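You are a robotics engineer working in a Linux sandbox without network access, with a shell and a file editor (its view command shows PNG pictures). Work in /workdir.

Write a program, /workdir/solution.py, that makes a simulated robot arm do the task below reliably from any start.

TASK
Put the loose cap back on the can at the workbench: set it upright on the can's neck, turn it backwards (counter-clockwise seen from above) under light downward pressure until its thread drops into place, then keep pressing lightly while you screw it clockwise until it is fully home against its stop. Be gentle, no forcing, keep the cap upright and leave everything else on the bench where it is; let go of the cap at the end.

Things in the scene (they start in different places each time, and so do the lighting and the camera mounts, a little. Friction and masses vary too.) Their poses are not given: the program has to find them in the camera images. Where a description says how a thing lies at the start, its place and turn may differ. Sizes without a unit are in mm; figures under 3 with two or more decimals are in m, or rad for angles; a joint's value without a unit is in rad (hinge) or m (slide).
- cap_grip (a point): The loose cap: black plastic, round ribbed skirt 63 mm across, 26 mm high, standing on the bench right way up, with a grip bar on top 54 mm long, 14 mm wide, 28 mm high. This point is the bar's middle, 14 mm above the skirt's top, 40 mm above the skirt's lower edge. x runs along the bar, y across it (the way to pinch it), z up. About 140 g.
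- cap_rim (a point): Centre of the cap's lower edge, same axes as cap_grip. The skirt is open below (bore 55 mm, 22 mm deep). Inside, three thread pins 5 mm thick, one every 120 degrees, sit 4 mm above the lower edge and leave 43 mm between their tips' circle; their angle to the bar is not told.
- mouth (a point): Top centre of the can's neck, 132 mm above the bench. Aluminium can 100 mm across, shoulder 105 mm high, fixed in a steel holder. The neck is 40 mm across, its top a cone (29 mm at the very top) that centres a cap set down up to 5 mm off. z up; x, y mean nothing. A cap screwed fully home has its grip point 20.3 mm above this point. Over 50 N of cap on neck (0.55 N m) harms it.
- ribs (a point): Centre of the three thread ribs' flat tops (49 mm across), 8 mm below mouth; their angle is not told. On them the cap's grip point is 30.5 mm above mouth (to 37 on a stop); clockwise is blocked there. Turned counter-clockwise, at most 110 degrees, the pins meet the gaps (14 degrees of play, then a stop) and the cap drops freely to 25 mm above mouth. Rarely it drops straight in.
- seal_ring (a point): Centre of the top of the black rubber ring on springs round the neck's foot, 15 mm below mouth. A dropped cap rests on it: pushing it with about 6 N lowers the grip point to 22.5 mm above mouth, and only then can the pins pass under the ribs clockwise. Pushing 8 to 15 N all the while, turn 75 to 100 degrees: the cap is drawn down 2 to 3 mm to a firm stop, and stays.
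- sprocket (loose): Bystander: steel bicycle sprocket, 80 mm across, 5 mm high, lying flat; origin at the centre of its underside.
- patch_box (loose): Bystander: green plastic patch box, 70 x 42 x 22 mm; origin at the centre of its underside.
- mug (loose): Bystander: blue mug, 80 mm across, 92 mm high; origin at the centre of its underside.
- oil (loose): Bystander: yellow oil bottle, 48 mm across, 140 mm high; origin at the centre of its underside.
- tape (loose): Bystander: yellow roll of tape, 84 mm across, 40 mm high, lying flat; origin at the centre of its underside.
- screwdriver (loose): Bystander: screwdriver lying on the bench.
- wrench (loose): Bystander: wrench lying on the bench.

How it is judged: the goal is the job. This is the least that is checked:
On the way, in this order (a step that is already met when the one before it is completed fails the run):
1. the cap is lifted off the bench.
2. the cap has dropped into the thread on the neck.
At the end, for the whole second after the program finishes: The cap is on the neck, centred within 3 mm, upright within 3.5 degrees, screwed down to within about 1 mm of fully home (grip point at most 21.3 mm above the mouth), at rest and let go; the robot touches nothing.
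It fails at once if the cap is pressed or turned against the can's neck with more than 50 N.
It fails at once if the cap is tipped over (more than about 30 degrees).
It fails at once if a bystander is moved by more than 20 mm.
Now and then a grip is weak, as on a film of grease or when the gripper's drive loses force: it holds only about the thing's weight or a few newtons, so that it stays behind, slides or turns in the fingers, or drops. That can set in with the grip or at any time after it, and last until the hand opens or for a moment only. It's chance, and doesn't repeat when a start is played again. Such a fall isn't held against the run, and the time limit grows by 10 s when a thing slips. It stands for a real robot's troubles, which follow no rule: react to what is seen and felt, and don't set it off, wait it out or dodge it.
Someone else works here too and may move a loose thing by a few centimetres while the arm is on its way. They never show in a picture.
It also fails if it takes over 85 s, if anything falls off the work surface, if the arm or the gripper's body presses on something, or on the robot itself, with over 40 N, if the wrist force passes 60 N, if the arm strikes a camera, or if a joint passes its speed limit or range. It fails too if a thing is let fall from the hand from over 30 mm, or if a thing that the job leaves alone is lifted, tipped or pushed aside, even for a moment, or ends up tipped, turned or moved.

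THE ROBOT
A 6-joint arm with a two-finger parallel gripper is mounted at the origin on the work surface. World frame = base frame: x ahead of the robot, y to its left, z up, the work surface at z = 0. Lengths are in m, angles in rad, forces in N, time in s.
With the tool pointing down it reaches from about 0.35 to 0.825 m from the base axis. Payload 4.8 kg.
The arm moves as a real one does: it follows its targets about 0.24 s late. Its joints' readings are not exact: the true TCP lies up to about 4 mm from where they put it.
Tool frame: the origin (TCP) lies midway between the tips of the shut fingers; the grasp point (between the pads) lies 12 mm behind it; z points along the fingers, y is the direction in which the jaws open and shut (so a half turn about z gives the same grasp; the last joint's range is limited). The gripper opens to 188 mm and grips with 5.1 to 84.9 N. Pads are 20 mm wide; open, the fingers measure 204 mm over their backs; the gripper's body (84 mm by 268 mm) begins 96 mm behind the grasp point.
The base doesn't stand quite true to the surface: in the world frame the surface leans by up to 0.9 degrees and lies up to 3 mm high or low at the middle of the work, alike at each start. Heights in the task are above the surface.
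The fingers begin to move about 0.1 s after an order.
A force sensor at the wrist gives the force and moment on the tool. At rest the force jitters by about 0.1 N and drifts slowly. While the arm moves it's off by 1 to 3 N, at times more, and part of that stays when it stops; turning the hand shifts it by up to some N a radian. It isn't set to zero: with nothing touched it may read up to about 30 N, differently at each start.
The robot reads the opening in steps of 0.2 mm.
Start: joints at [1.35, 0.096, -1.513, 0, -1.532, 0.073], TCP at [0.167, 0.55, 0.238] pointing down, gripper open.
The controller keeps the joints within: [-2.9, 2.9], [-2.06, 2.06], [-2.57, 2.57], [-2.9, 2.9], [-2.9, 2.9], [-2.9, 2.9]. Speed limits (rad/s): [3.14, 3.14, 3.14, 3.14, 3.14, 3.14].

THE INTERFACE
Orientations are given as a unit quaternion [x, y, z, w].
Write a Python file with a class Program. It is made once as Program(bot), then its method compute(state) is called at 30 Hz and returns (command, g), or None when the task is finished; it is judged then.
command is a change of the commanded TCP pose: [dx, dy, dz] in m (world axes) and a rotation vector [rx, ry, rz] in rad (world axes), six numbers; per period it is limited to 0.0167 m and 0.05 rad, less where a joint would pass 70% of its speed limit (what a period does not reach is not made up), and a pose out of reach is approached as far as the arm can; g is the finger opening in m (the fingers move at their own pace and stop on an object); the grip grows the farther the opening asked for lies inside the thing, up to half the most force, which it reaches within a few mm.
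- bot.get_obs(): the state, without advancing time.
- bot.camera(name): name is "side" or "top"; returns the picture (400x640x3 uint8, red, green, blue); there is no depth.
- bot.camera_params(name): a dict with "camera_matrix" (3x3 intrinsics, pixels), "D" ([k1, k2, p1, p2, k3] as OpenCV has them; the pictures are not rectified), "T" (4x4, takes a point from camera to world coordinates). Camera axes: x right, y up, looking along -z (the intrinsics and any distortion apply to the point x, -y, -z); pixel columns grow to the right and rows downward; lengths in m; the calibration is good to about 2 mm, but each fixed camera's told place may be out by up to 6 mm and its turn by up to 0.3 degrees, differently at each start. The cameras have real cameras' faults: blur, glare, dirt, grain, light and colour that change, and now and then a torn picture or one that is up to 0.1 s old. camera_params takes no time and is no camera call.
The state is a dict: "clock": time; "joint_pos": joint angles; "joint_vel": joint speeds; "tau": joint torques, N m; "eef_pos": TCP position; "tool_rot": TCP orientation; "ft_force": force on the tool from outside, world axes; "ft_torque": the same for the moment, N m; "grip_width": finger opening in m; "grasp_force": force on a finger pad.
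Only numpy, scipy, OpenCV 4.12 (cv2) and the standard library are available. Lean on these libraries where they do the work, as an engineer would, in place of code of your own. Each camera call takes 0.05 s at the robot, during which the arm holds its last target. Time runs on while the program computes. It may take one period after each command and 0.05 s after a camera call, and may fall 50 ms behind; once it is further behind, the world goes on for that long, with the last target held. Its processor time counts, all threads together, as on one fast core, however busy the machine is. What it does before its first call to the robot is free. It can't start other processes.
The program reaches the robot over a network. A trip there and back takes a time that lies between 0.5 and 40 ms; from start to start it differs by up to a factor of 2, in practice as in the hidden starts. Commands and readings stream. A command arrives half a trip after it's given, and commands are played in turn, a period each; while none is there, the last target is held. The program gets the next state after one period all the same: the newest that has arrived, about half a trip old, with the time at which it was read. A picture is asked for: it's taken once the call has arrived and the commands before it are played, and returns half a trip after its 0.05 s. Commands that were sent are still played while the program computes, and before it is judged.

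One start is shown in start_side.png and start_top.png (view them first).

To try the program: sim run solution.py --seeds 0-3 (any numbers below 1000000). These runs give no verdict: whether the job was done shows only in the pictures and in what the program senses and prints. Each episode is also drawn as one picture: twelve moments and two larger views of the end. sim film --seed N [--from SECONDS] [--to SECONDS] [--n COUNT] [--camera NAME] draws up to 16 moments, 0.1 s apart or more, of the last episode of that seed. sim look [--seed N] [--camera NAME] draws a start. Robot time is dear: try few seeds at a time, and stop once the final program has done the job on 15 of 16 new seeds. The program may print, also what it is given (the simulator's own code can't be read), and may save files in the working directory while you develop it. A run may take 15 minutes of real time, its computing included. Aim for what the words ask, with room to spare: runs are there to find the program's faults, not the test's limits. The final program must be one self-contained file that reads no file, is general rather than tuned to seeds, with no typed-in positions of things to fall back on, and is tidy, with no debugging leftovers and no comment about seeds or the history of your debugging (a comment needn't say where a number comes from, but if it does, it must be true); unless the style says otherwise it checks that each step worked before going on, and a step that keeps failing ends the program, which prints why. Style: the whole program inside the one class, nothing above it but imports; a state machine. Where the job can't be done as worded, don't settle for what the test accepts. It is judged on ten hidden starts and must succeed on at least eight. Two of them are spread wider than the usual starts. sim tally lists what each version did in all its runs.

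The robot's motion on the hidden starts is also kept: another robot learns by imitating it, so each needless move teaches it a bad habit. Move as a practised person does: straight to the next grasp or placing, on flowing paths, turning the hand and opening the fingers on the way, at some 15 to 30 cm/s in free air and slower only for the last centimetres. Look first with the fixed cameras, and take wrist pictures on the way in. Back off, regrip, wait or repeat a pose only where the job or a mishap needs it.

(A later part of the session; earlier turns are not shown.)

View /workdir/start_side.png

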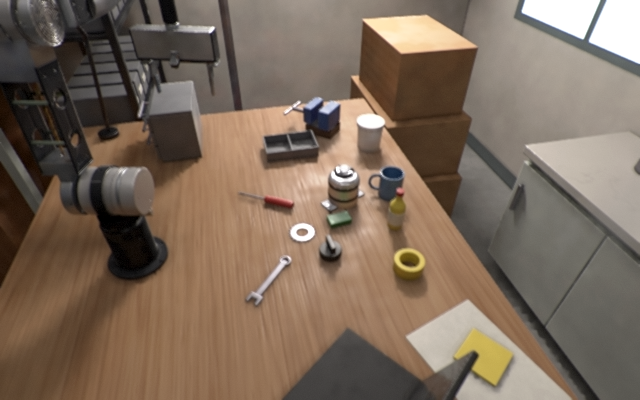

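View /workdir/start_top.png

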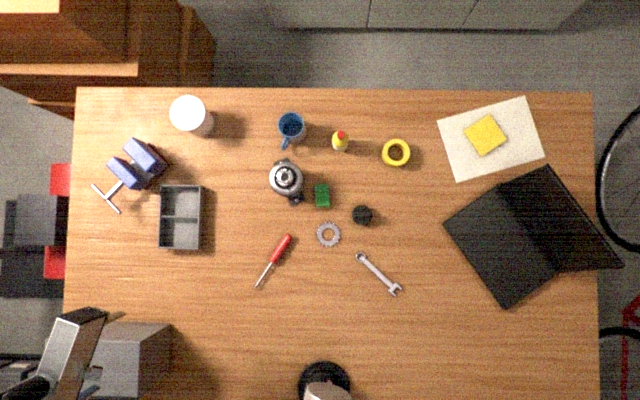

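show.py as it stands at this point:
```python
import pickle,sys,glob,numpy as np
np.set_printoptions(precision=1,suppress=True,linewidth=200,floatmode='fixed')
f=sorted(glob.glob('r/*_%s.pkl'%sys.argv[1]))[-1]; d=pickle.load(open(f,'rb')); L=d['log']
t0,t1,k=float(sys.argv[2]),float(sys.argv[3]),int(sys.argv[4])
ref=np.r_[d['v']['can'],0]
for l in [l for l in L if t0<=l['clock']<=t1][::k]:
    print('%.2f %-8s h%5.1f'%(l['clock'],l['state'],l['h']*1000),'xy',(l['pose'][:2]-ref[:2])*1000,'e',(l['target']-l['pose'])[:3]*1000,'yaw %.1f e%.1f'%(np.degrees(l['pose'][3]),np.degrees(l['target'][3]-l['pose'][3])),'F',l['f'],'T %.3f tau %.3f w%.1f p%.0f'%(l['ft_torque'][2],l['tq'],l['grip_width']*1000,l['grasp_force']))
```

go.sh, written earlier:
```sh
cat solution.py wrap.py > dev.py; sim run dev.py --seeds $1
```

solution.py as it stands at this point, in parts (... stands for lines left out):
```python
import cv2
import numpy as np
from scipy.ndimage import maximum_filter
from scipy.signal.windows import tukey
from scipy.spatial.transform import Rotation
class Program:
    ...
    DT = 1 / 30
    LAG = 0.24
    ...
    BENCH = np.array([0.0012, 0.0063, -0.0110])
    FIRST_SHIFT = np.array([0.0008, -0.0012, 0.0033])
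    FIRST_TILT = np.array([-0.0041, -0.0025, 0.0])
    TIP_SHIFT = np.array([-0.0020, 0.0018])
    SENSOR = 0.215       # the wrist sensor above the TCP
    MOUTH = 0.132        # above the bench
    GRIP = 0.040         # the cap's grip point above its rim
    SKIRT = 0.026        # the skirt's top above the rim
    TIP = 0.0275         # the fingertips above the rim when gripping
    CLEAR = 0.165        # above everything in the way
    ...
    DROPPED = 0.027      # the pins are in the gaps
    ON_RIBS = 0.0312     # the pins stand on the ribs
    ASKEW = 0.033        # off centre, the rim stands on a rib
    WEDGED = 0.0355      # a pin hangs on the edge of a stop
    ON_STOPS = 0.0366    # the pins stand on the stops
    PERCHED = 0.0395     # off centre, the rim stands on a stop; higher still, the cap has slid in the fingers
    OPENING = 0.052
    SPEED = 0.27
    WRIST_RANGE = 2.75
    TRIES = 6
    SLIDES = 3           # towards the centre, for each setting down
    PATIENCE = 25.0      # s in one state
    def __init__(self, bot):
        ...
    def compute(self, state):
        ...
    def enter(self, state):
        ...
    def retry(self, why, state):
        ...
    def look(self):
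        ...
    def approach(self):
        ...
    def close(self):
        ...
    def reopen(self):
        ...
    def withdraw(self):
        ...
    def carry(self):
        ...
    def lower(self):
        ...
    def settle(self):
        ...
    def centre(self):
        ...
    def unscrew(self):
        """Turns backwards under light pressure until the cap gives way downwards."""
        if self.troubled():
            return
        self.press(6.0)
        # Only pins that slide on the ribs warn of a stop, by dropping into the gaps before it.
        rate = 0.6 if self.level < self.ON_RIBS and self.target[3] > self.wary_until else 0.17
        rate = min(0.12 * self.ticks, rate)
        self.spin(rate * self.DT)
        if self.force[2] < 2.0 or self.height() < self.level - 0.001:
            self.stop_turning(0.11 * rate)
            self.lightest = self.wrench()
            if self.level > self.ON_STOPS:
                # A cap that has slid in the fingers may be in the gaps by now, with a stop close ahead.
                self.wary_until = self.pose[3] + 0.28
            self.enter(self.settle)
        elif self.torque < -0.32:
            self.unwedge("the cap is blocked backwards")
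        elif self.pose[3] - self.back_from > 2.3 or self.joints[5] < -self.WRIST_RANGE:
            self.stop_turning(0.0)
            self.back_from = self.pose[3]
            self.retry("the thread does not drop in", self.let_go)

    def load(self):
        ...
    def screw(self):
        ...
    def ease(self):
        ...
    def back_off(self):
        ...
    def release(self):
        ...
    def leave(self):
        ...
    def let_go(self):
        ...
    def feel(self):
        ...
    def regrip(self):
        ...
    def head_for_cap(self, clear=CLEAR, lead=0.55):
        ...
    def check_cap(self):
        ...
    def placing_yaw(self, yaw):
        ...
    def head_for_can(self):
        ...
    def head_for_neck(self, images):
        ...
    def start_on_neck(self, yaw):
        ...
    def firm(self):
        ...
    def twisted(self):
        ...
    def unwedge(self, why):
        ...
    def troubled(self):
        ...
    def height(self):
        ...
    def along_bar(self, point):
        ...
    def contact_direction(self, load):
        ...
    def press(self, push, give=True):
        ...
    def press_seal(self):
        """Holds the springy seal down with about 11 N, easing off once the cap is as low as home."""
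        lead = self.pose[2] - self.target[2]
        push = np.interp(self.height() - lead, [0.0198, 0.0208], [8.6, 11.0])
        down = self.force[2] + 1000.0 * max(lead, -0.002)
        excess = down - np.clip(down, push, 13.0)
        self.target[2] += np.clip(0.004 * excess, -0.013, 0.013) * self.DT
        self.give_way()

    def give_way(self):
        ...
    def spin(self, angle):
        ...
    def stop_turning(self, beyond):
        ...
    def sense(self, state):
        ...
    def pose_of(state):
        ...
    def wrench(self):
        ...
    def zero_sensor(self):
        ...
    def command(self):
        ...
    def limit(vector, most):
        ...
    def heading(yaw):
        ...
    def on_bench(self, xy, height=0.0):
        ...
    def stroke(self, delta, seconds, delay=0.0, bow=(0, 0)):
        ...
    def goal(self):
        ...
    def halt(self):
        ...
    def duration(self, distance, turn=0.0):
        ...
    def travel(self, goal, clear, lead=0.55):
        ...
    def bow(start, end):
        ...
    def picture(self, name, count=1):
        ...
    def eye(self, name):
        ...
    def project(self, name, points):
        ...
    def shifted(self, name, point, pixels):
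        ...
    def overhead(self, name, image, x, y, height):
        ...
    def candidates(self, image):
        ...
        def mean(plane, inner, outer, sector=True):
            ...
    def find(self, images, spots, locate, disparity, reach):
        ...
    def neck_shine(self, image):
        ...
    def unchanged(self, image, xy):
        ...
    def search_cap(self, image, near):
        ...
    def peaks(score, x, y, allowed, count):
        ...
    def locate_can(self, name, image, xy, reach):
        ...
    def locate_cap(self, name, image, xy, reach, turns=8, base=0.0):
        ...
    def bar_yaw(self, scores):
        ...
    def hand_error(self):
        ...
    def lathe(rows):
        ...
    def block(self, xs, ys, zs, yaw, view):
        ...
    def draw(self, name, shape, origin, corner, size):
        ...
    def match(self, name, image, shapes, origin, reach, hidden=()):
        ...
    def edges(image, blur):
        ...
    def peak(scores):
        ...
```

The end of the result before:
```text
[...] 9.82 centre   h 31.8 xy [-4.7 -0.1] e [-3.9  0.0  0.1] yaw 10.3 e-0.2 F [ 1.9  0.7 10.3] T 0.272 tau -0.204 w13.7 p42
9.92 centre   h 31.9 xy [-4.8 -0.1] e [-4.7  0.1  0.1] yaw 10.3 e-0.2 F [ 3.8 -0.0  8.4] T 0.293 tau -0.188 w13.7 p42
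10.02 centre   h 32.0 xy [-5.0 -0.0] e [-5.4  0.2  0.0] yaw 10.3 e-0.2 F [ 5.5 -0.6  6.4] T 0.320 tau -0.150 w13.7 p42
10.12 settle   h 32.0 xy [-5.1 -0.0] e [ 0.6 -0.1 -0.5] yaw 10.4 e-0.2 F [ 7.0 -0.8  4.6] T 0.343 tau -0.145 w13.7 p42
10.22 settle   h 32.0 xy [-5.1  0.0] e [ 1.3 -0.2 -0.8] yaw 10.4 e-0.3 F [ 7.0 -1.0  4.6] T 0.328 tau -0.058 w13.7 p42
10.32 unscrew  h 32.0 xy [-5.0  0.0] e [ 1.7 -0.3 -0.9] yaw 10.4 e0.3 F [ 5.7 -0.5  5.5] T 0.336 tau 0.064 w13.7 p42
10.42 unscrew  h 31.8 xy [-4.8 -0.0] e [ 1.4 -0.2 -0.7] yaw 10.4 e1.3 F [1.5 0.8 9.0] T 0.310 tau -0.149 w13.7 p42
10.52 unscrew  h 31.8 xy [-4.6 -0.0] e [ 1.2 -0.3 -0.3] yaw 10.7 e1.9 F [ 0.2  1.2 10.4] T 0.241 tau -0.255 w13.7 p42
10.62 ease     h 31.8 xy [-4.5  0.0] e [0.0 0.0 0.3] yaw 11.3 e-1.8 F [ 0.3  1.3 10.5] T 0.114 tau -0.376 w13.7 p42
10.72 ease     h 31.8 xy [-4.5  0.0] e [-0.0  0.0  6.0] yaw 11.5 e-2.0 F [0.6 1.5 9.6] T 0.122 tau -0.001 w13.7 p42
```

```bash
cd /workdir && python3 - <<'E'
s=open('solution.py').read()
def rep(a,b):
    global s
    assert s.count(a)==1,(s.count(a),a)
    s=s.replace(a,b)
rep("""        elif self.torque < -0.32:
            self.unwedge(""","""        elif self.torque < -0.23 - 0.011 * np.linalg.norm(self.force):
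            self.unwedge(""")
rep("""        excess = down - np.clip(down, push, 13.0)
""","""        excess = down - np.clip(down, push, 13.0)
        if self.force[2] < 8.6:
            excess = min(excess, 0.3 * (self.force[2] - 8.6))
""")
open('solution.py','w').write(s)
E
awk 'length>120' solution.py; sed -n 1,62p solution.py; sed -n 188,385p solution.py; sh go.sh 116,119,112
```

```text
import cv2
import numpy as np
from scipy.ndimage import maximum_filter
from scipy.signal.windows import tukey
from scipy.spatial.transform import Rotation


class Program:
    """Puts the cap back on the can. A state machine: each state is a method, run once a period.

    look -> approach -> close -> carry -> lower -> settle -> load -> screw -> release -> leave,
    where settle goes by way of centre and unscrew until the thread has dropped in.
    After a mishap: reopen or withdraw on the bench; ease, back_off or let_go -> feel -> regrip on the neck.

    A pose is (x, y, z, yaw) of the TCP as the arm reads it; yaw is the direction
    of the tool's x axis, which lies along the bar of a held cap.
    """

    DT = 1 / 30
    LAG = 0.24
    # The robot's calibration, as measured: the bench plane z = BENCH . (1, x, y); how far the
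    # controller's first target lies from the first reading; and how far (outwards, leftwards)
    # the fingertips stand from where the picture of the gripper's body puts them.
    BENCH = np.array([0.0012, 0.0063, -0.0110])
    FIRST_SHIFT = np.array([0.0008, -0.0012, 0.0033])
    FIRST_TILT = np.array([-0.0041, -0.0025, 0.0])
    TIP_SHIFT = np.array([-0.0020, 0.0018])
    SENSOR = 0.215       # the wrist sensor above the TCP

    MOUTH = 0.132        # above the bench
    GRIP = 0.040         # the cap's grip point above its rim
    SKIRT = 0.026        # the skirt's top above the rim
    TIP = 0.0275         # the fingertips above the rim when gripping
    CLEAR = 0.165        # above everything in the way
    # What the cap rests on, told by its grip point's height above the mouth. Up to this height:
    DROPPED = 0.027      # the pins are in the gaps
    ON_RIBS = 0.0312     # the pins stand on the ribs
    ASKEW = 0.033        # off centre, the rim stands on a rib
    WEDGED = 0.0355      # a pin hangs on the edge of a stop
    ON_STOPS = 0.0366    # the pins stand on the stops
    PERCHED = 0.0395     # off centre, the rim stands on a stop; higher still, the cap has slid in the fingers
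    OPENING = 0.052
    SPEED = 0.27
    WRIST_RANGE = 2.75
    TRIES = 6
    SLIDES = 3           # towards the centre, for each setting down
    PATIENCE = 25.0      # s in one state

    def __init__(self, bot):
        cv2.setNumThreads(1)
        self.bot = bot
        self.normal = np.array([-self.BENCH[1], -self.BENCH[2], 1.0])
        self.lean = Rotation.align_vectors([self.normal], [[0, 0, 1]])[0]
        self.cams = {name: bot.camera_params(name) for name in ("top", "side")}
        self.target = None
        self.plan = np.zeros((0, 4))
        self.opening = 0.188
        self.wrenches = []
        self.tare = np.zeros(6)
        self.weak_ticks = 0
        self.can_top = None
        self.running = 0.36      # N m that the last joint needs to keep the cap turning
            self.start_on_neck(self.pose[3])
            self.enter(self.lower)

    def lower(self):
        """Sets the cap down until it touches."""
        if self.width < 0.008:
            self.retry("the cap fell on to the neck", self.let_go)
        elif self.force[2] > 3.0 or self.height() < 0.029:
            self.plan = np.zeros((0, 4))
            self.target[2] = self.lagged[2] = max(self.target[2], self.pose[2] - 0.002)
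            self.lightest = np.mean(self.wrenches[:6], axis=0)
            self.enter(self.settle)
        elif len(self.plan) < 5:
            self.target[:3] -= 0.011 * self.DT * self.normal

    def settle(self):
        """Lets the cap sink as far as it will under light pressure."""
        if self.troubled():
            return
        self.press(6.5 if self.height() > 0.029 else 11.0)
        self.lightest = min(self.lightest, self.wrench(), key=lambda wrench: wrench[2])
        if self.height() < self.DROPPED:
            if self.gap_yaw is None:
                self.gap_yaw = self.pose[3]
            self.offset += 0.5 * (self.along_bar(self.on_bench(self.can, self.MOUTH)) - self.offset)
            self.enter(self.load)
        elif self.height() > self.ON_RIBS and self.twisted():
            self.unwedge("the cap wedges against a stop")
        elif self.ticks > 5 and self.force[2] > 4.5 and self.speed < 0.003:
            self.level = self.height()
            off_centre = self.ON_RIBS < self.level <= self.ASKEW or self.level > self.ON_STOPS
            load = self.wrench() - self.lightest
            if self.ASKEW < self.level < self.WEDGED:
                self.unwedge("the cap wedges against a stop")
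            elif off_centre and load[2] > 4.0 and self.slides < self.SLIDES:
                self.towards = self.contact_direction(load)
                self.slides += 1
                self.enter(self.centre)
            elif self.level > self.PERCHED:
                self.retry("the cap sits too high", self.let_go)
            else:
                self.enter(self.unscrew)
        elif self.ticks > 150:
            self.retry("the cap does not come to rest", self.let_go)

    def centre(self):
        """Slides an off-centre cap towards the side it rests on, until it goes down over the neck."""
        if self.troubled():
            return
        self.press(5.0, give=False)
        self.target[:2] += 0.009 * self.DT * self.towards
        if self.force[:2] @ self.towards < -5.5 or self.twisted() or self.ticks > 60:
            self.target[:2] = self.lagged[:2] = self.pose[:2]
            self.slides = self.SLIDES
            self.enter(self.settle)
        elif self.force[2] < 2.0 or self.height() < self.level - 0.001:
            self.target[:2] = self.lagged[:2] = self.pose[:2] + 0.002 * self.towards
            self.towards = np.zeros(2)
            self.enter(self.settle)

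    def unscrew(self):
        """Turns backwards under light pressure until the cap gives way downwards."""
        if self.troubled():
            return
        self.press(6.0)
        # Only pins that slide on the ribs warn of a stop, by dropping into the gaps before it.
        rate = 0.6 if self.level < self.ON_RIBS and self.target[3] > self.wary_until else 0.17
        rate = min(0.12 * self.ticks, rate)
        self.spin(rate * self.DT)
        if self.force[2] < 2.0 or self.height() < self.level - 0.001:
            self.stop_turning(0.11 * rate)
            self.lightest = self.wrench()
            if self.level > self.ON_STOPS:
                # A cap that has slid in the fingers may be in the gaps by now, with a stop close ahead.
                self.wary_until = self.pose[3] + 0.28
            self.enter(self.settle)
        elif self.torque < -0.23 - 0.011 * np.linalg.norm(self.force):
            self.unwedge("the cap is blocked backwards")
        elif self.pose[3] - self.back_from > 2.3 or self.joints[5] < -self.WRIST_RANGE:
            self.stop_turning(0.0)
            self.back_from = self.pose[3]
            self.retry("the thread does not drop in", self.let_go)

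    def load(self):
        """Presses the dropped cap on to the seal."""
        if self.troubled():
            return
        self.press_seal()
        if self.force[2] > 7.6 and (self.height() < 0.0235 or self.ticks > 45):
            self.enter(self.screw)
        elif self.ticks > 120:
            self.retry("the seal does not push back", self.let_go)

    def screw(self):
        """Turns clockwise under pressure, slowly where the stop may be, until the torque jumps."""
        if self.troubled():
            return
        self.press_seal()
        rate = np.interp(self.gap_yaw - self.target[3], [0.1, 0.35, 1.1, 1.37], [0.35, 0.75, 0.75, 0.12])
        if self.height() > 0.023:
            rate = 0.12
        self.spin(-min(0.12 * self.ticks, rate) * self.DT)
        if self.ticks > 12:
            self.running = min(self.running + 0.08 * np.clip(self.torque - self.running, -0.04, 0.04), 0.46)
        turned = self.gap_yaw - self.pose[3]
        if self.torque > self.running + (0.085 if turned > 1.15 else 0.14):
            self.stop_turning(0.0)
            if turned > 1.15 and self.height() < 0.0245:
                print(f"{self.clock:.1f} s: at the stop after {np.degrees(turned):.0f} degrees, "
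                      f"{1000 * self.height():.1f} mm above the mouth.")
                self.enter(self.release)
            else:
                self.retry("the cap stops short of home", self.back_off)
        elif turned > 2.2:
            self.stop_turning(0.0)
            self.gap_yaw = None
            self.retry("the cap meets no stop", self.let_go)
        elif self.joints[5] > self.WRIST_RANGE:
            self.stop_turning(0.0)
            self.retry("the wrist is at its end", self.let_go)

    def ease(self):
        """Lifts a wedged cap off the stops and turns it clockwise, to set it down clear of them."""
        if self.troubled():
            return
        if self.ticks == 1:
            self.target[:3] = self.lagged[:3] = self.pose[:3]
            self.back_from, self.slides = self.target[3] - 0.5, 0
            move = self.offset * (self.heading(self.target[3]) - self.heading(self.back_from))
            self.stroke([0, 0, 0.012, 0], 0.25)
            self.stroke([*move + 0.003 * self.towards, 0, -0.5], 0.7, 0.4)
            self.towards = np.zeros(2)
        elif not len(self.plan) and self.pose[3] < self.back_from + 0.02:
            self.zero_sensor()
            self.enter(self.lower)

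    def back_off(self):
        """Turns a blocked cap back a little, then lets it find its own seat."""
        if self.ticks < 12 and self.torque > -0.32:
            self.spin(0.2 * self.DT)
        elif self.ticks > 18:
            self.enter(self.let_go)

    def release(self):
        """Takes the pressure off and opens the hand."""
        if self.ticks == 1:
            self.stroke([0, 0, self.pose[2] + 0.008 - self.target[2], 0], 0.1)
        elif self.width > 0.018:
            self.stroke([0, 0, 0.065, 0], 0.65)
            self.enter(self.leave)
        elif self.ticks > 75:
            self.retry("the hand does not open", self.release)
        elif self.force[2] < 5.0 or self.ticks > 11:
            self.opening = self.OPENING

    def leave(self):
        """Lifts the open hand clear of the cap."""
        if not len(self.plan) and self.speed < 0.05:
            print(f"The cap is screwed home. Most torque in the last joint: {self.most_torque:.2f} N m.")
            self.enter(None)

    def let_go(self):
        """Frees the cap on the neck, where it levels itself; turns the hand half round if need be."""
        if self.ticks == 1:
            self.plan = np.zeros((0, 4))
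            self.target[:3] = self.lagged[:3] = self.pose[:3]
        elif not self.opening:
            # Fingertips that press on the skirt would drag the hand sideways as they open.
            self.press(-1.0)
            if self.force[2] < 4.0 and abs(self.target[3] - self.pose[3]) < 0.03 or self.ticks > 24:
                self.opening = 0.044
        elif self.width > 0.036:
            if self.joints[5] < -2.0 and self.gap_yaw is None or self.joints[5] > 2.4:
                turn = np.pi * np.sign(self.joints[5])
                self.back_from += turn
                self.wary_until += turn
                self.gap_yaw = None if self.gap_yaw is None else self.gap_yaw + turn
                above_bar = self.on_bench(self.can, self.MOUTH + 0.066)[2]
                self.travel(np.r_[self.on_bench(self.can, self.MOUTH + 0.032), self.target[3] + turn], above_bar, 0.0)
            self.enter(self.feel)

    def feel(self):
        """Brings the open fingers down on the skirt, which tells how high the cap is."""
        if len(self.plan):
            self.zero_sensor()
        elif self.force[2] > 4.0 and self.ticks > 4:
            self.target[2] = self.lagged[2] = self.pose[2]
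            self.opening = 0.0
            self.enter(self.regrip)
        elif self.pose[2] < self.on_bench(self.can, self.MOUTH + 0.001)[2]:
            self.retry("the cap is not on the neck", self.withdraw)
        else:
            self.target[2] -= 0.01 * self.DT

    def regrip(self):
        """Grips the bar again with the fingertips on the skirt."""
        if self.ticks > 4 and self.firm():
            self.hang = self.SKIRT
seed 116: ran (18.67 s, 0.18 s of it while the program computed)
  peaks (forces smoothed over 0.04 s; joint_speed as a share of its limit): {'wrist_N': 14.36, 'joint_speed': 0.24}
  printed:
    check 3.8 True 1.00 1.00; hand close [-9.2  5.7] 0.82 yaw 43
    hand carry [-7.6  1.5] 0.45 yaw 41
    16.1 s: at the stop after 86 degrees, 19.6 mm above the mouth.
    The cap is screwed home. Most torque in the last joint: 0.43 N m.
    tau -0.34..0.43  Fscrew 7.5..9.1 Fz -6.7..15.1 Flat 6.5 minpinch 42
    tau before screw -0.34..0.28
    2981 look@0.0(h0.0 y73) approach@0.6(h0.0 y73) close@4.7(h0.0 y43) carry@5.0(h-89.2 y43) lower@7.0(h66.2 y41) settle@9.1(h30.2 y41) unscrew@9.3(h30.1 y41) settle@10.9(h28.8 y86) load@11.4(h26.7 y89) screw@12.3(h20.8 y88) release@16.1(h19.6 y3) leave@16.6(h24.0 y2) a=2.6
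seed 119: ran (22.67 s, 0.22 s of it while the program computed)
  peaks (forces smoothed over 0.04 s; joint_speed as a share of its limit): {'wrist_N': 14.85, 'joint_speed': 0.27}; upsets: ['cap was moved 27 mm at 3.6 s']
  printed:
    check 4.1 False -0.04 0.07; 4.1 s: the cap has moved by 27 mm.
    hand close [-3.1  7.1] 0.86 yaw -46
    hand carry [-3.7  7.3] 0.6 yaw -21
    20.0 s: at the stop after 86 degrees, 18.5 mm above the mouth.
    The cap is screwed home. Most torque in the last joint: 0.50 N m.
    tau -0.29..0.50  Fscrew 7.8..16.4 Fz -0.3..16.4 Flat 5.0 minpinch 42
    tau before screw -0.29..0.50
    7442 look@0.0(h0.0 y73) approach@0.5(h0.0 y73) close@5.6(h0.0 y-46) carry@6.0(h-88.8 y-46) lower@8.6(h62.5 y-21) settle@10.1(h35.9 y-21) unscrew@10.3(h35.7 y-21) settle@11.0(h34.2 y-17) unscrew@11.9(h30.1 y-16) settle@14.7(h28.8 y70) load@15.5(h26.9 y73) screw@16.0(h20.6 y73) release@20.0(h18.5 y-13) leave@20.6(h19.1 y-13) a=6.3
seed 112: ran (19.04 s, 0.23 s of it while the program computed)
  peaks (forces smoothed over 0.04 s; joint_speed as a share of its limit): {'wrist_N': 12.67, 'joint_speed': 0.24}
  printed:
    check 4.2 True 0.99 0.99; hand close [-2.4  7.5] 0.64 yaw -12
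    hand carry [-5.3  3.8] 0.5 yaw -11
    16.4 s: at the stop after 89 degrees, 18.6 mm above the mouth.
    The cap is screwed home. Most torque in the last joint: 0.56 N m.
    tau -0.29..0.56  Fscrew 8.0..15.0 Fz -3.2..15.0 Flat 3.0 minpinch 42
    tau before screw -0.29..0.25
    20534 look@0.0(h0.0 y73) approach@0.6(h0.0 y73) close@5.1(h0.0 y-12) carry@5.4(h-87.0 y-12) lower@8.1(h65.3 y-11) settle@10.2(h30.2 y-11) unscrew@10.4(h30.0 y-11) settle@11.0(h28.4 y1) load@11.3(h26.9 y4) screw@12.1(h20.5 y4) release@16.4(h18.6 y-85) leave@16.9(h23.0 y-85) a=3.9
seed 112 drawn, picture: /workdir/pics/film_74_112.png
seed 116 drawn, picture: /workdir/pics/film_74_116.png
seed 119 drawn, picture: /workdir/pics/film_74_119.png
3 run
```

```bash
cd /workdir && python3 show.py 7442 14.5 21 3
```

View /workdir/pics/film_74_116.png

```text
14.50 unscrew  h 30.1 xy [-5.7 -2.8] e [ 0.9 -1.5  2.3] yaw 63.1 e9.9 F [1.2 0.6 4.9] T -0.162 tau -0.182 w13.7 p42
14.60 unscrew  h 29.8 xy [-5.3 -3.0] e [ 0.9 -1.4  2.2] yaw 66.6 e9.8 F [1.1 0.4 2.7] T -0.120 tau -0.143 w13.7 p42
14.70 settle   h 28.8 xy [-4.9 -3.3] e [ 0.2 -1.0  2.3] yaw 70.4 e2.6 F [ 1.4 -0.4  1.0] T -0.125 tau -0.142 w13.7 p42
14.80 settle   h 27.9 xy [-4.8 -3.8] e [ 0.0 -0.5  1.9] yaw 72.9 e0.2 F [ 1.2  0.3 -0.3] T -0.142 tau -0.141 w13.7 p42
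14.90 settle   h 28.0 xy [-4.8 -4.2] e [ 0.1 -0.1  0.6] yaw 73.3 e-0.2 F [ 1.4  0.4 -0.1] T -0.137 tau -0.131 w13.7 p42
15.00 settle   h 28.4 xy [-4.7 -4.3] e [ 0.0 -0.0 -0.9] yaw 73.3 e-0.3 F [1.3 0.4 0.4] T -0.129 tau -0.019 w13.7 p42
15.10 settle   h 28.2 xy [-4.7 -4.2] e [ 0.0 -0.0 -2.0] yaw 73.3 e-0.2 F [1.3 0.8 0.1] T -0.136 tau 0.159 w13.7 p42
15.20 settle   h 27.9 xy [-4.7 -4.2] e [ 0.0 -0.1 -2.8] yaw 73.2 e-0.2 F [1.1 0.9 0.1] T -0.130 tau 0.164 w13.7 p42
15.30 settle   h 27.5 xy [-4.5 -4.1] e [-0.2 -0.1 -3.7] yaw 73.2 e-0.1 F [1.2 0.7 0.0] T -0.124 tau 0.154 w13.7 p42
15.40 settle   h 27.1 xy [-3.7 -4.0] e [-0.9 -0.2 -4.5] yaw 73.2 e-0.1 F [1.6 0.2 0.1] T -0.130 tau 0.148 w13.7 p42
15.50 load     h 26.6 xy [-3.7 -4.0] e [-0.9 -0.2 -5.3] yaw 73.2 e-0.1 F [1.4 0.4 0.6] T -0.123 tau 0.201 w13.7 p42
15.60 load     h 24.8 xy [-3.9 -4.1] e [-0.7 -0.2 -4.8] yaw 73.2 e-0.1 F [1.4 0.3 1.4] T -0.128 tau 0.150 w13.7 p42
15.70 load     h 24.0 xy [-3.9 -4.1] e [-0.7 -0.2 -4.6] yaw 73.2 e-0.1 F [1.0 0.5 3.9] T -0.147 tau 0.155 w13.7 p42
15.80 load     h 22.6 xy [-3.9 -4.1] e [-0.7 -0.1 -3.7] yaw 73.2 e-0.1 F [1.1 0.8 5.6] T -0.147 tau 0.153 w13.7 p42
15.90 load     h 21.5 xy [-3.9 -4.1] e [-0.7 -0.1 -2.8] yaw 73.2 e-0.1 F [1.3 0.9 6.9] T -0.139 tau 0.159 w13.7 p42
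16.00 load     h 20.8 xy [-3.9 -4.1] e [-0.7 -0.1 -2.2] yaw 73.2 e-0.1 F [1.3 0.6 7.7] T -0.153 tau 0.153 w13.7 p42
16.10 screw    h 20.5 xy [-3.9 -4.1] e [-0.8 -0.0 -2.0] yaw 73.2 e-1.5 F [1.2 0.7 7.9] T -0.150 tau 0.179 w13.7 p42
16.20 screw    h 20.3 xy [-3.9 -4.1] e [-1.0  0.1 -1.8] yaw 73.0 e-3.3 F [1.4 0.4 8.3] T -0.061 tau 0.244 w13.7 p42
16.30 screw    h 20.1 xy [-3.9 -4.2] e [-1.1  0.2 -1.7] yaw 72.2 e-4.5 F [1.6 0.4 9.0] T -0.026 tau 0.279 w13.7 p42
16.40 screw    h 19.9 xy [-4.1 -4.2] e [-1.2  0.3 -1.4] yaw 70.8 e-5.2 F [1.4 0.5 9.0] T -0.015 tau 0.295 w13.7 p42
16.50 screw    h 19.6 xy [-4.2 -4.2] e [-1.3  0.5 -1.2] yaw 69.1 e-5.9 F [1.2 0.6 9.6] T 0.002 tau 0.295 w13.7 p42
16.60 screw    h 19.4 xy [-4.3 -4.3] e [-1.4  0.7 -1.0] yaw 67.1 e-6.7 F [0.8 1.0 9.4] T -0.006 tau 0.309 w13.7 p42
16.70 screw    h 19.1 xy [-4.5 -4.3] e [-1.5  0.9 -0.7] yaw 64.8 e-7.8 F [1.1 0.5 9.4] T 0.008 tau 0.309 w13.7 p42
16.80 screw    h 18.8 xy [-4.7 -4.4] e [-1.7  1.2 -0.4] yaw 62.2 e-9.0 F [ 1.4  0.4 10.4] T 0.024 tau 0.329 w13.7 p42
16.90 screw    h 18.6 xy [-4.9 -4.4] e [-1.8  1.6 -0.2] yaw 59.1 e-10.3 F [ 0.5  0.8 12.0] T 0.066 tau 0.371 w13.7 p42
17.00 screw    h 18.6 xy [-5.0 -4.4] e [-2.1  1.8 -0.0] yaw 55.6 e-11.0 F [ 0.2  0.3 13.7] T 0.100 tau 0.404 w13.7 p42
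17.10 screw    h 18.5 xy [-5.2 -4.1] e [-2.2  2.0  0.9] yaw 51.8 e-11.5 F [ 0.3  0.3 16.3] T 0.153 tau 0.441 w13.7 p42
17.20 screw    h 18.5 xy [-5.4 -3.8] e [-2.2  1.9  1.7] yaw 47.7 e-11.7 F [ 0.6  0.2 15.6] T 0.150 tau 0.428 w13.7 p42
17.30 screw    h 18.6 xy [-5.8 -3.4] e [-2.2  1.9  1.7] yaw 43.5 e-11.8 F [ 1.3 -0.2 13.5] T 0.129 tau 0.388 w13.7 p42
17.40 screw    h 18.6 xy [-6.1 -3.1] e [-2.1  2.1  1.7] yaw 39.2 e-11.8 F [ 0.8 -0.4 11.6] T 0.121 tau 0.351 w13.7 p42
17.50 screw    h 18.6 xy [-6.4 -2.8] e [-2.0  2.2  1.7] yaw 34.9 e-11.8 F [ 0.9  0.1 11.9] T 0.112 tau 0.354 w13.7 p42
17.60 screw    h 18.6 xy [-6.6 -2.4] e [-1.9  2.3  1.5] yaw 30.6 e-11.8 F [ 0.5 -0.1 10.5] T 0.133 tau 0.357 w13.7 p42
17.70 screw    h 18.6 xy [-6.9 -2.0] e [-1.8  2.3  1.4] yaw 26.3 e-11.8 F [ 0.6  0.4 10.3] T 0.148 tau 0.344 w13.7 p42
17.80 screw    h 18.6 xy [-7.1 -1.6] e [-1.7  2.3  1.4] yaw 22.0 e-11.8 F [ 1.2  0.2 11.3] T 0.167 tau 0.345 w13.7 p42
17.90 screw    h 18.6 xy [-7.2 -1.1] e [-1.6  2.3  1.4] yaw 17.7 e-11.5 F [ 0.9 -0.3 11.5] T 0.188 tau 0.363 w13.7 p42
18.00 screw    h 18.6 xy [-7.4 -0.7] e [-1.5  2.2  1.4] yaw 13.5 e-10.4 F [ 0.7 -0.5 11.4] T 0.192 tau 0.352 w13.7 p42
18.10 screw    h 18.6 xy [-7.4 -0.3] e [-1.4  2.1  1.4] yaw 9.5 e-8.8 F [ 1.1 -0.6 11.6] T 0.208 tau 0.353 w13.7 p42
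18.20 screw    h 18.6 xy [-7.5  0.1] e [-1.3  1.9  1.4] yaw 6.0 e-7.3 F [ 0.6 -1.0 11.0] T 0.212 tau 0.334 w13.7 p42
18.30 screw    h 18.6 xy [-7.6  0.4] e [-1.3  1.8  1.4] yaw 3.1 e-5.9 F [ 0.6 -0.9 10.9] T 0.221 tau 0.325 w13.7 p42
18.40 screw    h 18.5 xy [-7.6  0.7] e [-1.2  1.6  1.4] yaw 0.7 e-4.7 F [ 1.0 -0.9 10.7] T 0.213 tau 0.330 w13.7 p42
18.50 screw    h 18.6 xy [-7.7  0.9] e [-1.2  1.5  1.4] yaw -1.2 e-3.7 F [ 0.8 -1.0 10.4] T 0.224 tau 0.312 w13.7 p42
18.60 screw    h 18.5 xy [-7.7  1.0] e [-1.1  1.4  1.4] yaw -2.7 e-2.9 F [ 0.6 -0.9 10.6] T 0.235 tau 0.317 w13.7 p42
18.70 screw    h 18.5 xy [-7.7  1.2] e [-1.1  1.4  1.4] yaw -3.9 e-2.4 F [ 1.3 -0.4 10.6] T 0.227 tau 0.314 w13.7 p42
18.80 screw    h 18.5 xy [-7.7  1.3] e [-1.1  1.3  1.4] yaw -4.9 e-2.1 F [ 0.6 -0.5 10.7] T 0.231 tau 0.326 w13.7 p42
18.90 screw    h 18.6 xy [-7.7  1.4] e [-1.1  1.3  1.4] yaw -5.7 e-2.0 F [ 0.9 -0.6 10.2] T 0.240 tau 0.318 w13.7 p42
19.00 screw    h 18.6 xy [-7.7  1.4] e [-1.1  1.4  1.4] yaw -6.4 e-1.9 F [ 0.6 -0.6 10.4] T 0.242 tau 0.328 w13.7 p42
19.10 screw    h 18.5 xy [-7.7  1.5] e [-1.1  1.3  1.4] yaw -7.2 e-1.9 F [ 0.3 -0.2 10.2] T 0.239 tau 0.322 w13.7 p42
19.20 screw    h 18.5 xy [-7.7  1.6] e [-1.0  1.3  1.4] yaw -7.9 e-1.9 F [ 0.9 -0.6 10.2] T 0.230 tau 0.327 w13.7 p42
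19.30 screw    h 18.5 xy [-7.7  1.7] e [-1.0  1.3  1.4] yaw -8.6 e-1.9 F [ 0.9 -0.6 10.2] T 0.245 tau 0.322 w13.7 p42
19.40 screw    h 18.5 xy [-7.7  1.7] e [-1.0  1.3  1.3] yaw -9.2 e-1.9 F [ 0.5 -0.7 10.5] T 0.244 tau 0.320 w13.7 p42
19.50 screw    h 18.6 xy [-7.7  1.8] e [-1.0  1.3  1.3] yaw -9.9 e-1.9 F [ 0.6 -0.7 10.2] T 0.268 tau 0.315 w13.7 p42
19.60 screw    h 18.6 xy [-7.7  1.9] e [-1.0  1.3  1.3] yaw -10.6 e-1.9 F [ 0.6 -0.4 10.2] T 0.263 tau 0.358 w13.7 p42
19.70 screw    h 18.5 xy [-7.8  2.1] e [-0.9  1.2  1.3] yaw -11.3 e-1.9 F [ 0.8 -0.3 10.1] T 0.293 tau 0.395 w13.7 p42
19.80 screw    h 18.5 xy [-7.9  2.2] e [-0.7  1.1  1.3] yaw -11.9 e-1.9 F [ 0.7  0.2 10.3] T 0.321 tau 0.421 w13.7 p42
19.90 screw    h 18.5 xy [-8.1  2.5] e [-0.6  1.0  1.3] yaw -12.6 e-1.9 F [-0.2  0.4 10.5] T 0.343 tau 0.423 w13.7 p42
20.00 release  h 18.5 xy [-8.2  2.7] e [-0.5  0.6  3.0] yaw -13.3 e0.2 F [-0.5  1.1 10.7] T 0.361 tau 0.450 w13.7 p42
20.10 release  h 18.5 xy [-8.3  2.8] e [-0.4  0.5  8.0] yaw -13.6 e0.5 F [-0.9  1.0 11.0] T 0.364 tau 0.381 w13.7 p42
20.20 release  h 18.5 xy [-8.3  2.8] e [-0.4  0.5  8.0] yaw -13.5 e0.4 F [-0.3  1.4 10.6] T 0.329 tau 0.035 w13.7 p42
20.30 release  h 19.0 xy [-8.3  2.8] e [-0.4  0.5  7.5] yaw -13.4 e0.3 F [-0.1  1.3  8.7] T 0.252 tau -0.027 w13.7 p42
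20.40 release  h 19.6 xy [-8.3  2.8] e [-0.4  0.5  6.9] yaw -13.3 e0.2 F [-0.0  1.2  8.0] T 0.205 tau -0.067 w13.7 p42
20.50 release  h 19.5 xy [-8.2  2.7] e [-0.5  0.6  7.1] yaw -13.3 e0.2 F [ 0.4 -0.1  4.8] T 0.096 tau -0.147 w15.6 p0
20.60 leave    h 19.7 xy [-8.6  1.4] e [-0.1  1.9  8.7] yaw -13.4 e0.3 F [ 0.1 -0.6  1.1] T 0.110 tau -0.141 w34.2 p0
20.70 leave    h 21.6 xy [-8.7 -0.0] e [-0.0  3.3 15.4] yaw -13.4 e0.4 F [ 0.4 -0.3  1.3] T 0.108 tau -0.162 w49.6 p0
20.80 leave    h 25.4 xy [-8.2 -1.1] e [-0.5  4.3 27.5] yaw -13.4 e0.4 F [ 1.0 -1.8  0.9] T 0.100 tau -0.138 w51.7 p0
20.90 leave    h 32.8 xy [-8.5  0.8] e [-0.2  2.5 38.3] yaw -13.2 e0.2 F [ 1.3 -0.5  0.9] T 0.093 tau -0.140 w51.9 p0
21.00 leave    h 45.0 xy [-8.4  2.1] e [-0.3  1.2 39.8] yaw -13.1 e0.0 F [-0.1 -1.1  0.4] T 0.111 tau -0.141 w51.9 p0
```

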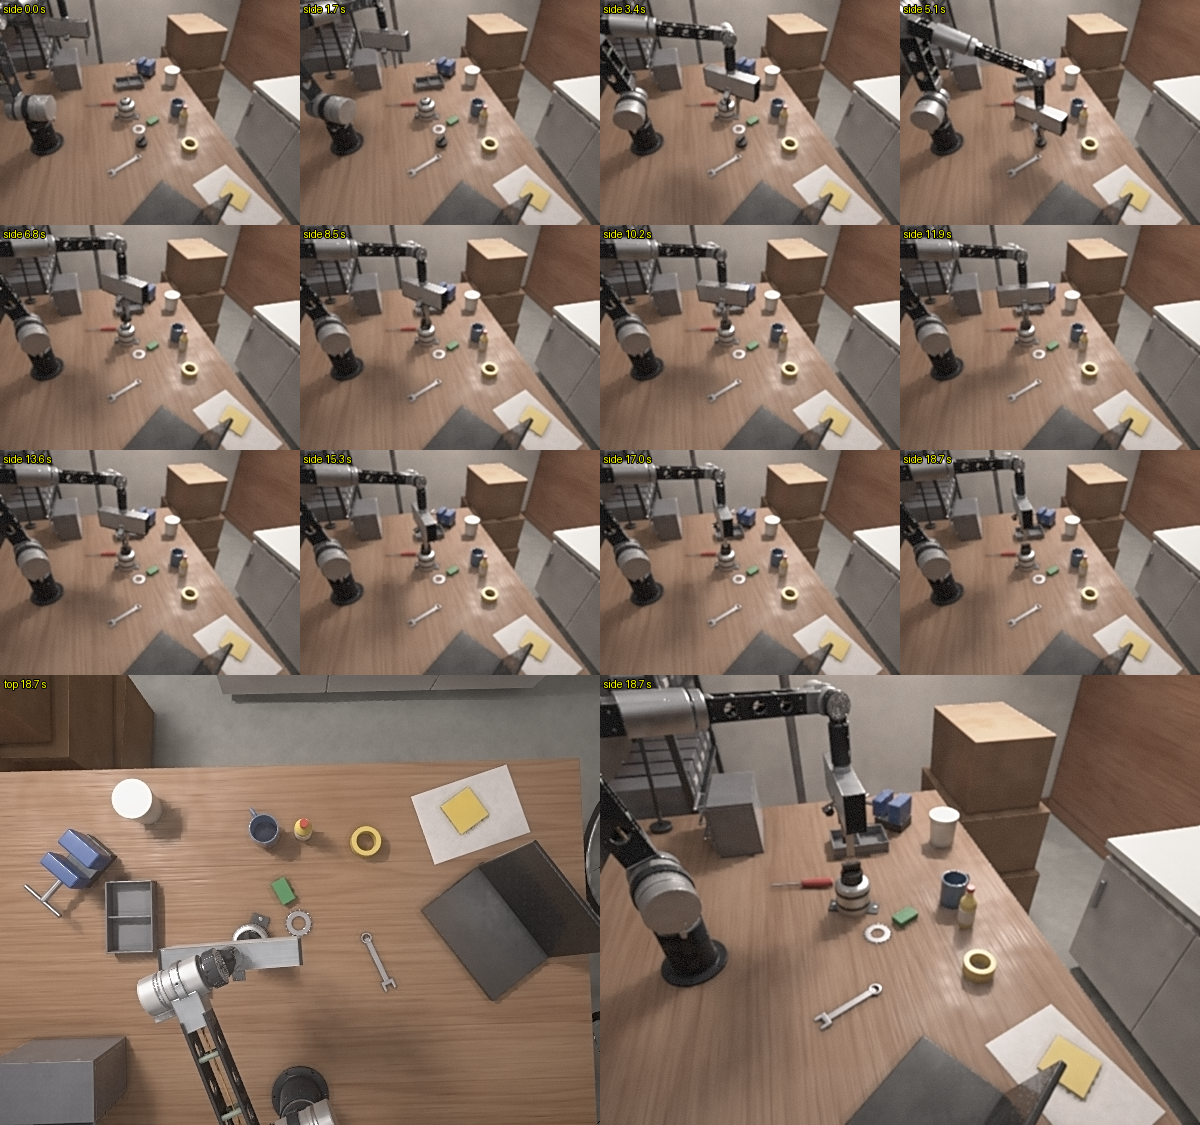

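```bash
cd /workdir && python3 - <<'E'
s=open('solution.py').read()
def rep(a,b):
    global s
    assert s.count(a)==1,(s.count(a),a)
    s=s.replace(a,b)
rep("0.3 * (self.force[2] - 8.6)","0.15 * (self.force[2] - 8.6)")
rep("""        if self.torque > self.running + (0.085 if turned > 1.15 else 0.14):
""","""        extra_friction = 0.019 * max(self.force[2] - 13.0, 0.0)
        if self.torque > self.running + extra_friction + (0.085 if turned > 1.15 else 0.14):
""")
open('solution.py','w').write(s)
E
awk 'length>120' solution.py; sim run solution.py --seeds 200-207
```

```text
seed 200: ran (18.69 s, 0.08 s of it while the program computed)
  peaks (forces smoothed over 0.04 s; joint_speed as a share of its limit): {'wrist_N': 11.2, 'joint_speed': 0.25}
  printed:
    16.0 s: at the stop after 87 degrees, 18.9 mm above the mouth.
    The cap is screwed home. Most torque in the last joint: 0.55 N m.
seed 201: ran (19.57 s, 0.08 s of it while the program computed)
  peaks (forces smoothed over 0.04 s; joint_speed as a share of its limit): {'wrist_N': 9.69, 'joint_speed': 0.49}
  printed:
    17.0 s: at the stop after 91 degrees, 19.3 mm above the mouth.
    The cap is screwed home. Most torque in the last joint: 0.58 N m.
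seed 202: ran (18.78 s, 0.23 s of it while the program computed)
  peaks (forces smoothed over 0.04 s; joint_speed as a share of its limit): {'wrist_N': 12.2, 'joint_speed': 0.24}
  printed:
    16.1 s: at the stop after 91 degrees, 18.5 mm above the mouth.
    The cap is screwed home. Most torque in the last joint: 0.51 N m.
seed 203: ran (18.02 s, 0.23 s of it while the program computed)
  peaks (forces smoothed over 0.04 s; joint_speed as a share of its limit): {'wrist_N': 10.92, 'joint_speed': 0.25}; upsets: ['cap was moved 23 mm at 3.5 s']
  printed:
    3.9 s: the cap has moved by 23 mm.
    15.4 s: at the stop after 92 degrees, 18.7 mm above the mouth.
    The cap is screwed home. Most torque in the last joint: 0.66 N m.
seed 204: ran (21.68 s, 0.14 s of it while the program computed)
  peaks (forces smoothed over 0.04 s; joint_speed as a share of its limit): {'wrist_N': 13.24, 'joint_speed': 0.27}
  printed:
    19.1 s: at the stop after 90 degrees, 19.6 mm above the mouth.
    The cap is screwed home. Most torque in the last joint: 0.60 N m.
seed 205: ran (19.31 s, 0.08 s of it while the program computed)
  peaks (forces smoothed over 0.04 s; joint_speed as a share of its limit): {'wrist_N': 10.33, 'joint_speed': 0.47}; upsets: ['cap was moved 21 mm at 3.1 s']
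  printed:
    3.8 s: the cap has moved by 21 mm.
    16.7 s: at the stop after 91 degrees, 19.8 mm above the mouth.
    The cap is screwed home. Most torque in the last joint: 0.55 N m.
seed 206: ran (19.99 s, 0.07 s of it while the program computed)
  peaks (forces smoothed over 0.04 s; joint_speed as a share of its limit): {'wrist_N': 11.01, 'joint_speed': 0.29}; upsets: ['cap was moved 22 mm at 3.6 s']
  printed:
    4.0 s: the cap has moved by 23 mm.
    17.4 s: at the stop after 88 degrees, 18.7 mm above the mouth.
    The cap is screwed home. Most torque in the last joint: 0.59 N m.
seed 207: ran (27.04 s, 0.13 s of it while the program computed)
  peaks (forces smoothed over 0.04 s; joint_speed as a share of its limit): {'wrist_N': 39.04, 'joint_speed': 0.26}; upsets: ['cap was moved 16 mm at 2.5 s']
  printed:
    3.8 s: the fingers came down on something; trying again.
    24.3 s: at the stop after 88 degrees, 18.7 mm above the mouth.
    The cap is screwed home. Most torque in the last joint: 0.52 N m.
seed 200 drawn, picture: /workdir/pics/film_82_200.png
seed 201 drawn, picture: /workdir/pics/film_82_201.png
seed 202 drawn, picture: /workdir/pics/film_82_202.png
seed 203 drawn, picture: /workdir/pics/film_82_203.png
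seed 204 drawn, picture: /workdir/pics/film_82_204.png
seed 205 drawn, picture: /workdir/pics/film_82_205.png
seed 206 drawn, picture: /workdir/pics/film_82_206.png
seed 207 drawn, picture: /workdir/pics/film_82_207.png
8 run
```

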